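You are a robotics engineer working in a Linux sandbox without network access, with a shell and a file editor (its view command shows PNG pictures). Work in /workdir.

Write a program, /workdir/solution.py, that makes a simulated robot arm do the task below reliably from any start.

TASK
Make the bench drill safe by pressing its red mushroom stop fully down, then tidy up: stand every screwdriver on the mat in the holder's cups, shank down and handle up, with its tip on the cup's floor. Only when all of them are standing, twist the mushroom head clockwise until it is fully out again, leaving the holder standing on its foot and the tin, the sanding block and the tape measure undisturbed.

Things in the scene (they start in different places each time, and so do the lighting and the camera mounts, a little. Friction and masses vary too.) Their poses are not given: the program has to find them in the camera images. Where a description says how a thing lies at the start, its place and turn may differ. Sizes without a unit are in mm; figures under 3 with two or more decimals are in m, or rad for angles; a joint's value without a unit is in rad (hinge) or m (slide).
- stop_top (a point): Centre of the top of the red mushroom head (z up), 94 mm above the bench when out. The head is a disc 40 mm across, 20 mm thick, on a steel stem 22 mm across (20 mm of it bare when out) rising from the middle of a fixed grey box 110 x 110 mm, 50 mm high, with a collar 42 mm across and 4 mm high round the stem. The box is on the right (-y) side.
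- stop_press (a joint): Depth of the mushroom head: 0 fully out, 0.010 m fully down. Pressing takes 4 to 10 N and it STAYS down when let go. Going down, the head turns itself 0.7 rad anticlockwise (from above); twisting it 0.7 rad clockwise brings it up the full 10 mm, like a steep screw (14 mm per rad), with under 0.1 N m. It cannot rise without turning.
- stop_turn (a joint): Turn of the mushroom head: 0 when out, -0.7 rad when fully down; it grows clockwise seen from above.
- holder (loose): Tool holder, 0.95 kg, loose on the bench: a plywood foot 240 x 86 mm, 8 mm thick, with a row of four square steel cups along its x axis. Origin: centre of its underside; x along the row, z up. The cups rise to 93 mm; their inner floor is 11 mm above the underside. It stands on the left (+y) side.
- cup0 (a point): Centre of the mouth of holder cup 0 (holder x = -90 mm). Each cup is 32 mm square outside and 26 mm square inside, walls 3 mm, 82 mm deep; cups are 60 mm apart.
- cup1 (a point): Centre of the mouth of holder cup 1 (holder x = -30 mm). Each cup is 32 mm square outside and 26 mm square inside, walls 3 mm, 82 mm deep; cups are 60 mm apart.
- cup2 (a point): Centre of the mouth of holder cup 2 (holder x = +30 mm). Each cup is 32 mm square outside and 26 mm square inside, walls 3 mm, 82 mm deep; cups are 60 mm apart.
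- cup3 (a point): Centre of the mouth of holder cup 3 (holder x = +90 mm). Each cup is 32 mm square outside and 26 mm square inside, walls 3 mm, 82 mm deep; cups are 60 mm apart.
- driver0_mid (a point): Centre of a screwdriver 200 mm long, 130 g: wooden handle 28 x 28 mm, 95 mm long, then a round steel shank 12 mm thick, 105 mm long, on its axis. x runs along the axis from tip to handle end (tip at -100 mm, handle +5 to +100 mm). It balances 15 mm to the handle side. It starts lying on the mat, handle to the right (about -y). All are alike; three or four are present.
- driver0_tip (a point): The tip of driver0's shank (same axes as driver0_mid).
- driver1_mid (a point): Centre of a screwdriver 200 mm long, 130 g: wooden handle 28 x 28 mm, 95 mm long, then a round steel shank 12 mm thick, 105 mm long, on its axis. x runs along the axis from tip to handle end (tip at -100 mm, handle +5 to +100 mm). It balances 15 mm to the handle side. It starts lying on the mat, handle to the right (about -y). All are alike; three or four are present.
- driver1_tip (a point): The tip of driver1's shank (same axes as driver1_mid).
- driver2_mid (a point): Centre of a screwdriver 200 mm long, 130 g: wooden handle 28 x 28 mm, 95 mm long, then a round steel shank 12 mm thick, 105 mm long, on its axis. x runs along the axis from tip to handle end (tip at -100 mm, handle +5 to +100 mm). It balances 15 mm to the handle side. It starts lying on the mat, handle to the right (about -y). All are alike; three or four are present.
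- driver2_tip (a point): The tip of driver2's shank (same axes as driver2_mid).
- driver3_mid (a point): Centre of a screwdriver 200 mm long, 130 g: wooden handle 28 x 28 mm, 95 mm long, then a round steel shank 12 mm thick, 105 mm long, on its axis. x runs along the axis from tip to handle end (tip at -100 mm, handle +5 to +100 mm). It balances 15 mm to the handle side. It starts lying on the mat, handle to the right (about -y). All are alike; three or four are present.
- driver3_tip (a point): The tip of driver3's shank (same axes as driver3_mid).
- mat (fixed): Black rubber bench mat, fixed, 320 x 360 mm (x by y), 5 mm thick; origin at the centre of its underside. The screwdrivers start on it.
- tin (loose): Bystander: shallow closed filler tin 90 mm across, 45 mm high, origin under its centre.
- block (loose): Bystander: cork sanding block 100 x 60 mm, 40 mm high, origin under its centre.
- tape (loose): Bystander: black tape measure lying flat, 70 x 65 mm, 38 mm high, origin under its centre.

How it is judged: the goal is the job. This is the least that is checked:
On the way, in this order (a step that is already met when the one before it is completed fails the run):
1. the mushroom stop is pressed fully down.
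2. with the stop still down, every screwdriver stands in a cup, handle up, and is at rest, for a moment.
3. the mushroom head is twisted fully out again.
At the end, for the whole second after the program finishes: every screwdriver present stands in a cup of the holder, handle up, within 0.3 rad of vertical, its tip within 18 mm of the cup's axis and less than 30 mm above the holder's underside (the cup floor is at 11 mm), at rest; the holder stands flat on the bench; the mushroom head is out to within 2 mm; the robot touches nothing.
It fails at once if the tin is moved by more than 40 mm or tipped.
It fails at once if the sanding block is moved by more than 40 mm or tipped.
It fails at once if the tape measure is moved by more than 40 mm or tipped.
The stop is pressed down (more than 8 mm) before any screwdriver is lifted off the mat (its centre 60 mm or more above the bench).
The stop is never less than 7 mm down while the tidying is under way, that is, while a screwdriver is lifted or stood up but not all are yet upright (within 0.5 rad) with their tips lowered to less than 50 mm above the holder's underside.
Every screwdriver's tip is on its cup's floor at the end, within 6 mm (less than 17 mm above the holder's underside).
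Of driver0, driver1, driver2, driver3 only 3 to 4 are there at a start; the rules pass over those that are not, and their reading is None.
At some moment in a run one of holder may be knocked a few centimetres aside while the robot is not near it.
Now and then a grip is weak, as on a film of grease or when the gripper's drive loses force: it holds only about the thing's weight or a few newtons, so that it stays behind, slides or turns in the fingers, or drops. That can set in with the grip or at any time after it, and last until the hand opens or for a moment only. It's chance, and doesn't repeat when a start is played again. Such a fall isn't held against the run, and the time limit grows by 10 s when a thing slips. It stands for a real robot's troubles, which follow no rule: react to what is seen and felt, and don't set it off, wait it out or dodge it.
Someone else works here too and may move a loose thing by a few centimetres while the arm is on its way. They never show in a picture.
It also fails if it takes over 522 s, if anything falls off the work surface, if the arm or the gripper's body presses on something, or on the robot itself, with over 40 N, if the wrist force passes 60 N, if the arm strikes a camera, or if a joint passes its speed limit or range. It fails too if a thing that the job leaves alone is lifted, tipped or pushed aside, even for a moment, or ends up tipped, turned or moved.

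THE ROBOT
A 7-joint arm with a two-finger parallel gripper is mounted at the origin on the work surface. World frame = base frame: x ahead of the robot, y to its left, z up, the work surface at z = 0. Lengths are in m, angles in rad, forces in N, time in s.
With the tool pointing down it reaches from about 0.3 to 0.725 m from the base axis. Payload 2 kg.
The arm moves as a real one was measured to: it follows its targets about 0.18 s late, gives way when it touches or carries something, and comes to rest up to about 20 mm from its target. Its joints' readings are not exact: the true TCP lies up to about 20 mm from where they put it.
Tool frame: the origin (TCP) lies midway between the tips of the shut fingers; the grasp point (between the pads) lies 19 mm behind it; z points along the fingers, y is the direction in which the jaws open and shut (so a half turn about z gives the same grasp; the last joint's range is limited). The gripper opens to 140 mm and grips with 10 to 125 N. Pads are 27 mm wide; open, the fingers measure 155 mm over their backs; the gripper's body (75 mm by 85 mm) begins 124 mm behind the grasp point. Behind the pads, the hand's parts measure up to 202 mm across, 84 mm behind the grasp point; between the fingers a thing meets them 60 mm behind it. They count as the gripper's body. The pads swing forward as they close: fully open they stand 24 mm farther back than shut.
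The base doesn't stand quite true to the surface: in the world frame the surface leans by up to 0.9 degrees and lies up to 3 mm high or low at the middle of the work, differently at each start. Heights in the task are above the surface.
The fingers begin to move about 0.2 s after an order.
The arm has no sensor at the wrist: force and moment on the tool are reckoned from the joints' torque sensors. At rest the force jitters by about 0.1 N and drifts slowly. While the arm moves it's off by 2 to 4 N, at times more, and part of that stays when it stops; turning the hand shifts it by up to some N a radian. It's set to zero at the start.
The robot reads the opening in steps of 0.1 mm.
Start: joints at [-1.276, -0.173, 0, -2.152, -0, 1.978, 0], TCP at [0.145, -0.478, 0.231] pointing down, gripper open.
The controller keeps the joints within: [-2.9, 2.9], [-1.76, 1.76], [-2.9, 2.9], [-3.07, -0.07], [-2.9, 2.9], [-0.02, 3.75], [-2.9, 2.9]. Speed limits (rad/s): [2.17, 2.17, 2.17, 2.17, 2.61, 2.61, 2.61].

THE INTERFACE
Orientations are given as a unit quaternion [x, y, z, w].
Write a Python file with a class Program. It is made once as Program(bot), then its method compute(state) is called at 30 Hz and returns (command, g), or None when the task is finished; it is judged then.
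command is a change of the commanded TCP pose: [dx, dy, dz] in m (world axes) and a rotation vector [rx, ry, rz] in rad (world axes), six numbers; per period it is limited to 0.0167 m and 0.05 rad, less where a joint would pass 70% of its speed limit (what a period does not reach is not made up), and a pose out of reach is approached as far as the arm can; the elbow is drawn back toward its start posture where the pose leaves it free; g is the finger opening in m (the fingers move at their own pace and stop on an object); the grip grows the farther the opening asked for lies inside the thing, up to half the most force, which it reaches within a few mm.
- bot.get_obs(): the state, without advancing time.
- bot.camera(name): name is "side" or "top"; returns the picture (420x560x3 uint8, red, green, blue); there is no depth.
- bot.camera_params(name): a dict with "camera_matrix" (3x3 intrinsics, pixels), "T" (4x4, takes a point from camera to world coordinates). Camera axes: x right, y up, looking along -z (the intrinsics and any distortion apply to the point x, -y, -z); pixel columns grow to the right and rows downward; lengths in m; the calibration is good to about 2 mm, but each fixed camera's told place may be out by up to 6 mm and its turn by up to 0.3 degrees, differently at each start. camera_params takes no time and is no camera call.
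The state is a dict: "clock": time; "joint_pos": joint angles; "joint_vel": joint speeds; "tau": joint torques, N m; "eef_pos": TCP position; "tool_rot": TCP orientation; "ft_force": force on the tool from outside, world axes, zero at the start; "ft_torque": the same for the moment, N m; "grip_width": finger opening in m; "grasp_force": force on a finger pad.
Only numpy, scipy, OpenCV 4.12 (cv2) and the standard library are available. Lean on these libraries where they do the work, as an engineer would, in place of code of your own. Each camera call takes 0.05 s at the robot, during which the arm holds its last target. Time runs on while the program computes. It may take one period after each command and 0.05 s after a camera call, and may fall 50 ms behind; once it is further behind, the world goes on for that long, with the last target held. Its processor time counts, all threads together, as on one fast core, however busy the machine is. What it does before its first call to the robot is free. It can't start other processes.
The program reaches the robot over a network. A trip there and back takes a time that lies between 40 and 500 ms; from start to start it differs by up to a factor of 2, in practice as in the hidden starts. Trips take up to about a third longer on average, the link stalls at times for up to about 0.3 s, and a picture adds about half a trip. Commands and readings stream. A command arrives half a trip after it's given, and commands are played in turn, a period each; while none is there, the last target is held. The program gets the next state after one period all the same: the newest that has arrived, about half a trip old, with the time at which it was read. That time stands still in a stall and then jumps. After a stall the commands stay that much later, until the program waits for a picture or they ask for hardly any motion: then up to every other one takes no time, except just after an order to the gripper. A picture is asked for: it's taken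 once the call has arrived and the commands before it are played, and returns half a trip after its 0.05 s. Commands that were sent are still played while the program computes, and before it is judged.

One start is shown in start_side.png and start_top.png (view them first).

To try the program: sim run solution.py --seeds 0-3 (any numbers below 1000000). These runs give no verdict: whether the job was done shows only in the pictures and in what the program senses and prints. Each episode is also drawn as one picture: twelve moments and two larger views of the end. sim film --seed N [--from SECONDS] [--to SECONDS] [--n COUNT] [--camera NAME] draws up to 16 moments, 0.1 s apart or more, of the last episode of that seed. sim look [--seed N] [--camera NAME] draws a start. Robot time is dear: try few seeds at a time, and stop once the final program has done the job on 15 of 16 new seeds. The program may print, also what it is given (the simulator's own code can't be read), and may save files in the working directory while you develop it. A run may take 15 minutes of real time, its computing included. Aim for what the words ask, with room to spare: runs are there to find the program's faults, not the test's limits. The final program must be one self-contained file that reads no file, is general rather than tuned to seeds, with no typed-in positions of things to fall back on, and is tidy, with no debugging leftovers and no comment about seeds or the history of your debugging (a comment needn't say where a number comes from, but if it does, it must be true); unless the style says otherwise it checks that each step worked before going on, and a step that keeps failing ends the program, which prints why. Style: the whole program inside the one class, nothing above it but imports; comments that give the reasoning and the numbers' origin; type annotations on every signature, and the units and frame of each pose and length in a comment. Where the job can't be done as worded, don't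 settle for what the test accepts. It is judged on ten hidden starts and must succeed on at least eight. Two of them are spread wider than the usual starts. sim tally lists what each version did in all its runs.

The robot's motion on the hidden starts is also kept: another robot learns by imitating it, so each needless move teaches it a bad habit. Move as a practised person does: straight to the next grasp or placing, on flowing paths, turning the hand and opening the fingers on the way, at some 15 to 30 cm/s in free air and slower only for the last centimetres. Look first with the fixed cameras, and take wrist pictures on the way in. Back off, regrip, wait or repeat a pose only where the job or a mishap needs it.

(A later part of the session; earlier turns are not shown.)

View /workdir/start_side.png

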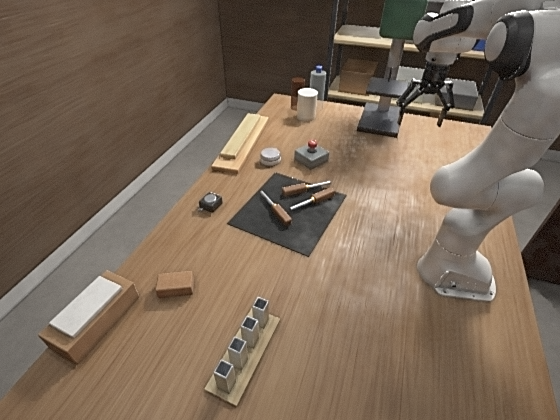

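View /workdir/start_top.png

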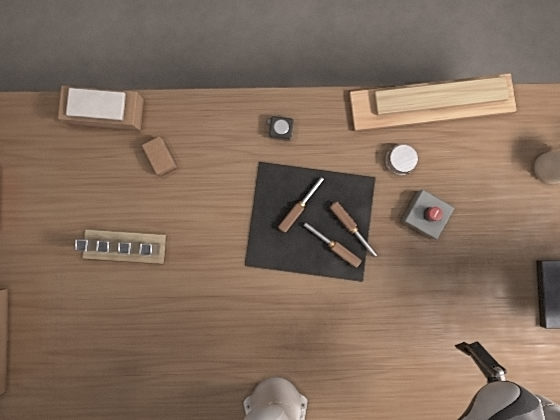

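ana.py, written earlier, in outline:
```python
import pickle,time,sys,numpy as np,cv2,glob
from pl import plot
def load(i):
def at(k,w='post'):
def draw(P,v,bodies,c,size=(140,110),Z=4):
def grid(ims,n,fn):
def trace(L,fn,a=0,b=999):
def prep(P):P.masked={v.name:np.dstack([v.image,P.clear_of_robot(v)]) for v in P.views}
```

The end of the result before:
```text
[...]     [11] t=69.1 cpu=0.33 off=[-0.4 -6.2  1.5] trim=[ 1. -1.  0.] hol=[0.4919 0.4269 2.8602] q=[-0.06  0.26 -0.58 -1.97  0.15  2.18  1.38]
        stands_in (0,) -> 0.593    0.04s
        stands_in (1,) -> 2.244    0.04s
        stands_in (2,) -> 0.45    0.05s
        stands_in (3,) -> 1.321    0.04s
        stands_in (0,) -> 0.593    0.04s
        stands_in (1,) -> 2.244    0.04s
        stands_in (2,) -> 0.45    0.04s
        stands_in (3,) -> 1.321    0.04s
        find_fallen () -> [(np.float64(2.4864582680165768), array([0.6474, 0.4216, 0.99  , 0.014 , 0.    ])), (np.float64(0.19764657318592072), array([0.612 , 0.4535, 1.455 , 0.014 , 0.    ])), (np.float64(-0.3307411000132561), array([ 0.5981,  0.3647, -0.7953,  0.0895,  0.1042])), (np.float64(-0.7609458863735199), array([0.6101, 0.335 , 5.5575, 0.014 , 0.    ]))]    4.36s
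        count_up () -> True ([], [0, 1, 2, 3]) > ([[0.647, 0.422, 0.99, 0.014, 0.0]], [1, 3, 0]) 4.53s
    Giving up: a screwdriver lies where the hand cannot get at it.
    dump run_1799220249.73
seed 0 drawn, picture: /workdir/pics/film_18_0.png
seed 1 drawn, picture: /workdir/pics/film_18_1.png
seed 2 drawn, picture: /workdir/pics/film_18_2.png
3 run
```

View /workdir/pics/film_18_0.png

View /workdir/pics/film_18_2.png

```bash
cd /workdir; export OMP_NUM_THREADS=1 OPENBLAS_NUM_THREADS=1; ls data/run*; python3 -c "
from ana import *
L,K=load(2);trace(L,'a.png',0,30);ims=[]
print([(round(l[0]['clock'],2),(l[2][:3,3]*1e3).round(1).tolist(),l[0]['ft_force'][2].round(1)) for l in L if 4.4<l[0]['clock']<13][::5])
for r,ii in ((1,(3,12)),(2,(4,11))):
  L,K=load(r)
  for i in ii:
    P=at(K[i]);c=P.pose('holder')[:3,3]+[0,0,.12];Ts=[]
    for cu in P.filled:
        s,b=P.fit_driver(lambda l:P.leaning(cu,l),np.zeros(3),(.24,.24,.52),(.04,.04,.52),new=True,shank=False);Ts.append((P.leaning(cu,b),(0,255,0)));print(cu,s,b)
    if P.held is not None:Ts.append((P.pose('hand')@P.in_hand(P.held),(0,255,255)));c=Ts[-1][0][:3,3]
    ims+=[drawd(P,v,T,c) for v in P.views for T in ([],Ts)]
grid(ims,4,'b.png')"
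```

View /workdir/b.png

View /workdir/a.png

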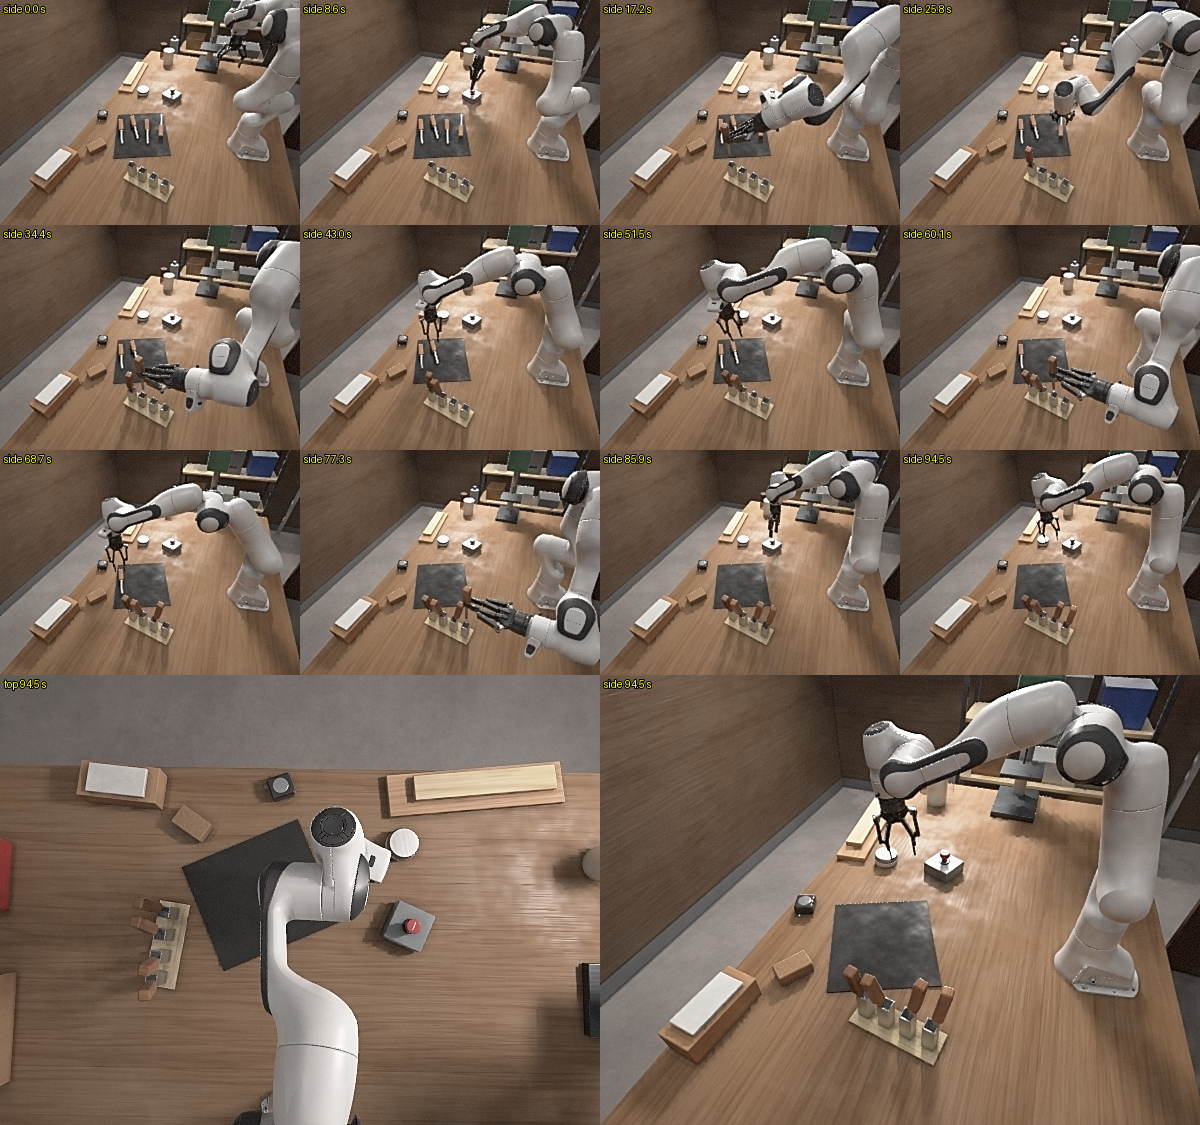

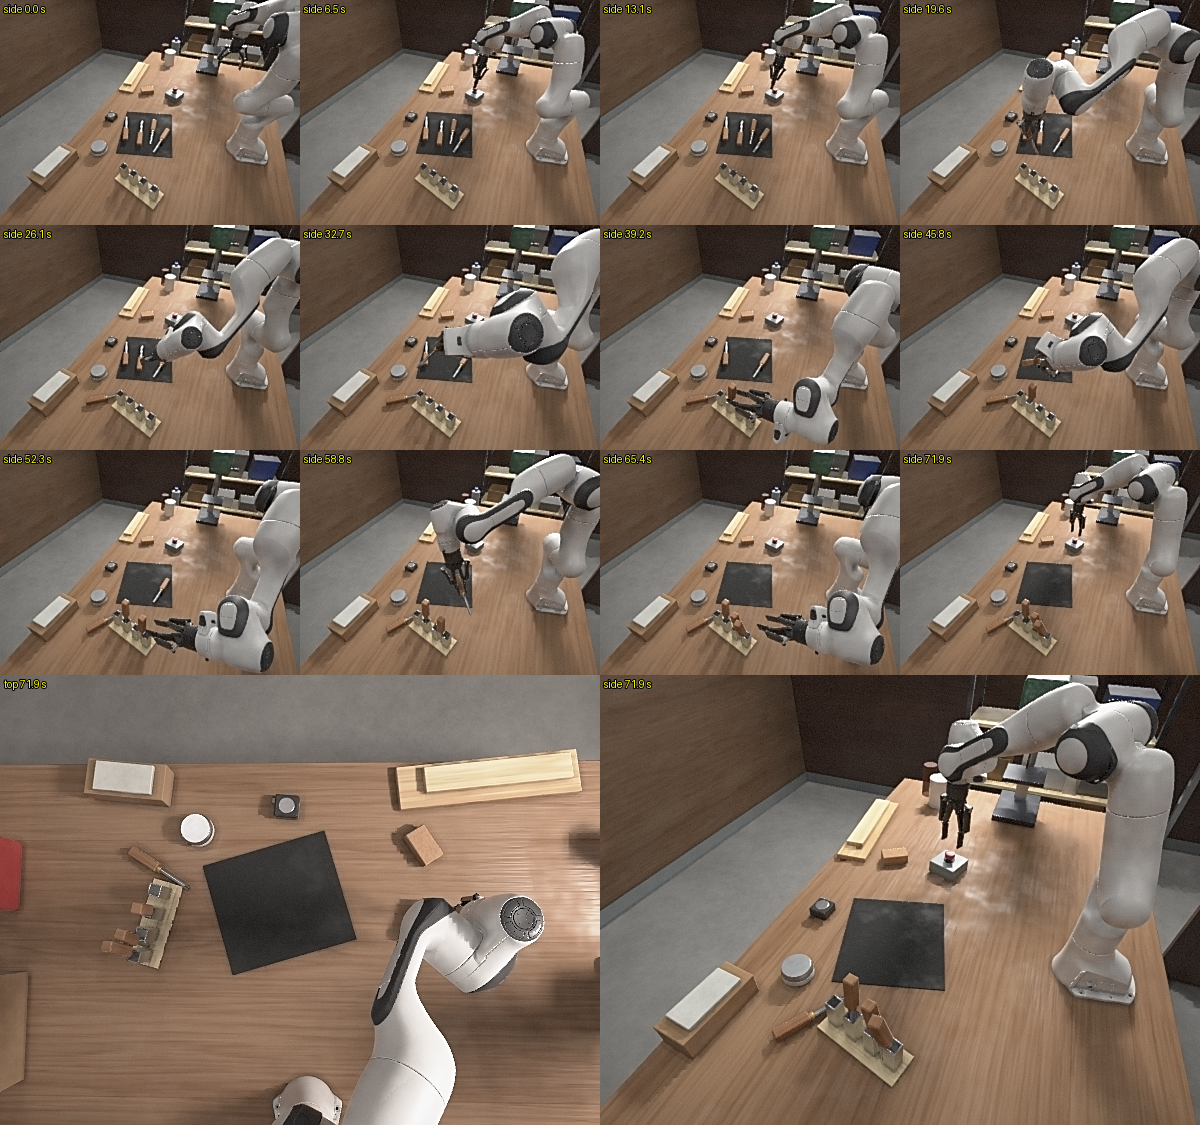

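```text
data/run_1799219114.33.pkl
data/run_1799220249.72.pkl
data/run_1799220249.73.pkl
data/run_1799220249.94.pkl
[(4.62, [497.2, -319.0, 130.6], np.float64(1.8)), (4.73, [497.2, -319.0, 130.6], np.float64(1.9)), (4.97, [497.2, -319.0, 130.6], np.float64(1.9)), (5.16, [497.2, -319.0, 130.6], np.float64(1.9)), (5.33, [496.7, -320.7, 130.7], np.float64(2.0)), (5.47, [495.0, -325.4, 129.5], np.float64(1.7)), (5.62, [493.3, -328.3, 125.3], np.float64(1.1)), (5.82, [494.0, -328.8, 119.2], np.float64(2.1)), (5.99, [494.6, -328.5, 113.9], np.float64(1.7)), (6.14, [495.2, -328.0, 107.9], np.float64(1.1)), (6.32, [495.3, -327.1, 99.4], np.float64(-0.3)), (6.44, [495.0, -327.3, 94.9], np.float64(0.5)), (6.66, [493.8, -327.2, 84.7], np.float64(6.5)), (6.83, [493.5, -327.3, 80.8], np.float64(16.9)), (6.99, [493.5, -327.3, 80.7], np.float64(19.2)), (7.14, [493.5, -327.3, 80.7], np.float64(19.5)), (7.3, [493.5, -327.3, 80.7], np.float64(19.6)), (7.48, [493.5, -327.4, 80.7], np.float64(19.5)), (7.66, [493.5, -327.4, 80.7], np.float64(19.5)), (7.77, [493.5, -327.4, 80.7], np.float64(19.5)), (7.97, [493.5, -327.4, 80.7], np.float64(19.5)), (8.12, [493.5, -327.4, 80.7], np.float64(19.7)), (8.32, [493.6, -327.4, 80.7], np.float64(19.6)), (8.49, [493.7, -327.5, 81.0], np.float64(14.4)), (8.66, [494.1, -327.6, 81.6], np.float64(3.1)), (8.82, [495.1, -327.4, 82.8], np.float64(-1.9)), (8.99, [495.4, -327.6, 95.1], np.float64(-1.9)), (10.43, [495.4, -331.4, 135.0], np.float64(0.4)), (10.59, [495.4, -331.4, 135.0], np.float64(0.5)), (10.77, [495.4, -331.4, 135.0], np.float64(0.4)), (10.93, [495.7, -331.7, 134.9], np.float64(0.1)), (11.09, [496.2, -331.7, 131.8], np.float64(0.8)), (11.19, [495.8, -331.3, 127.6], np.float64(1.1)), (11.42, [494.9, -330.5, 109.7], np.float64(1.2)), (11.59, [494.0, -329.7, 97.6], np.float64(-1.7)), (11.74, [493.2, -329.6, 92.7], np.float64(0.4)), (11.93, [491.5, -328.9, 80.6], np.float64(25.9)), (12.07, [491.3, -329.6, 80.6], np.float64(21.7)), (12.27, [491.1,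 -329.6, 80.4], np.float64(23.8)), (12.36, [491.1, -329.6, 80.4], np.float64(24.0)), (12.6, [491.7, -329.7, 81.4], np.float64(3.5)), (12.72, [492.0, -329.7, 81.9], np.float64(0.1)), (12.93, [497.7, -323.2, 88.5], np.float64(-0.8))]
1 1.9224363391598067 [ 0.18 -0.2  -0.13]
0 1.6937133148312569 [ 0.19  -0.11  -0.065]
2 1.1601856723427773 [-0.1    0.16   0.325]
3 0.5605942408243815 [-0.03   0.15  -0.065]
0 0.5932663480440775 [-0.265  0.265 -0.325]
1 2.2435738866527877 [-0.09  -0.07   0.065]
2 0.45023394376039505 [0.06  0.04  0.065]
3 1.3212021092573802 [ 0.19  -0.165  0.13 ]
```

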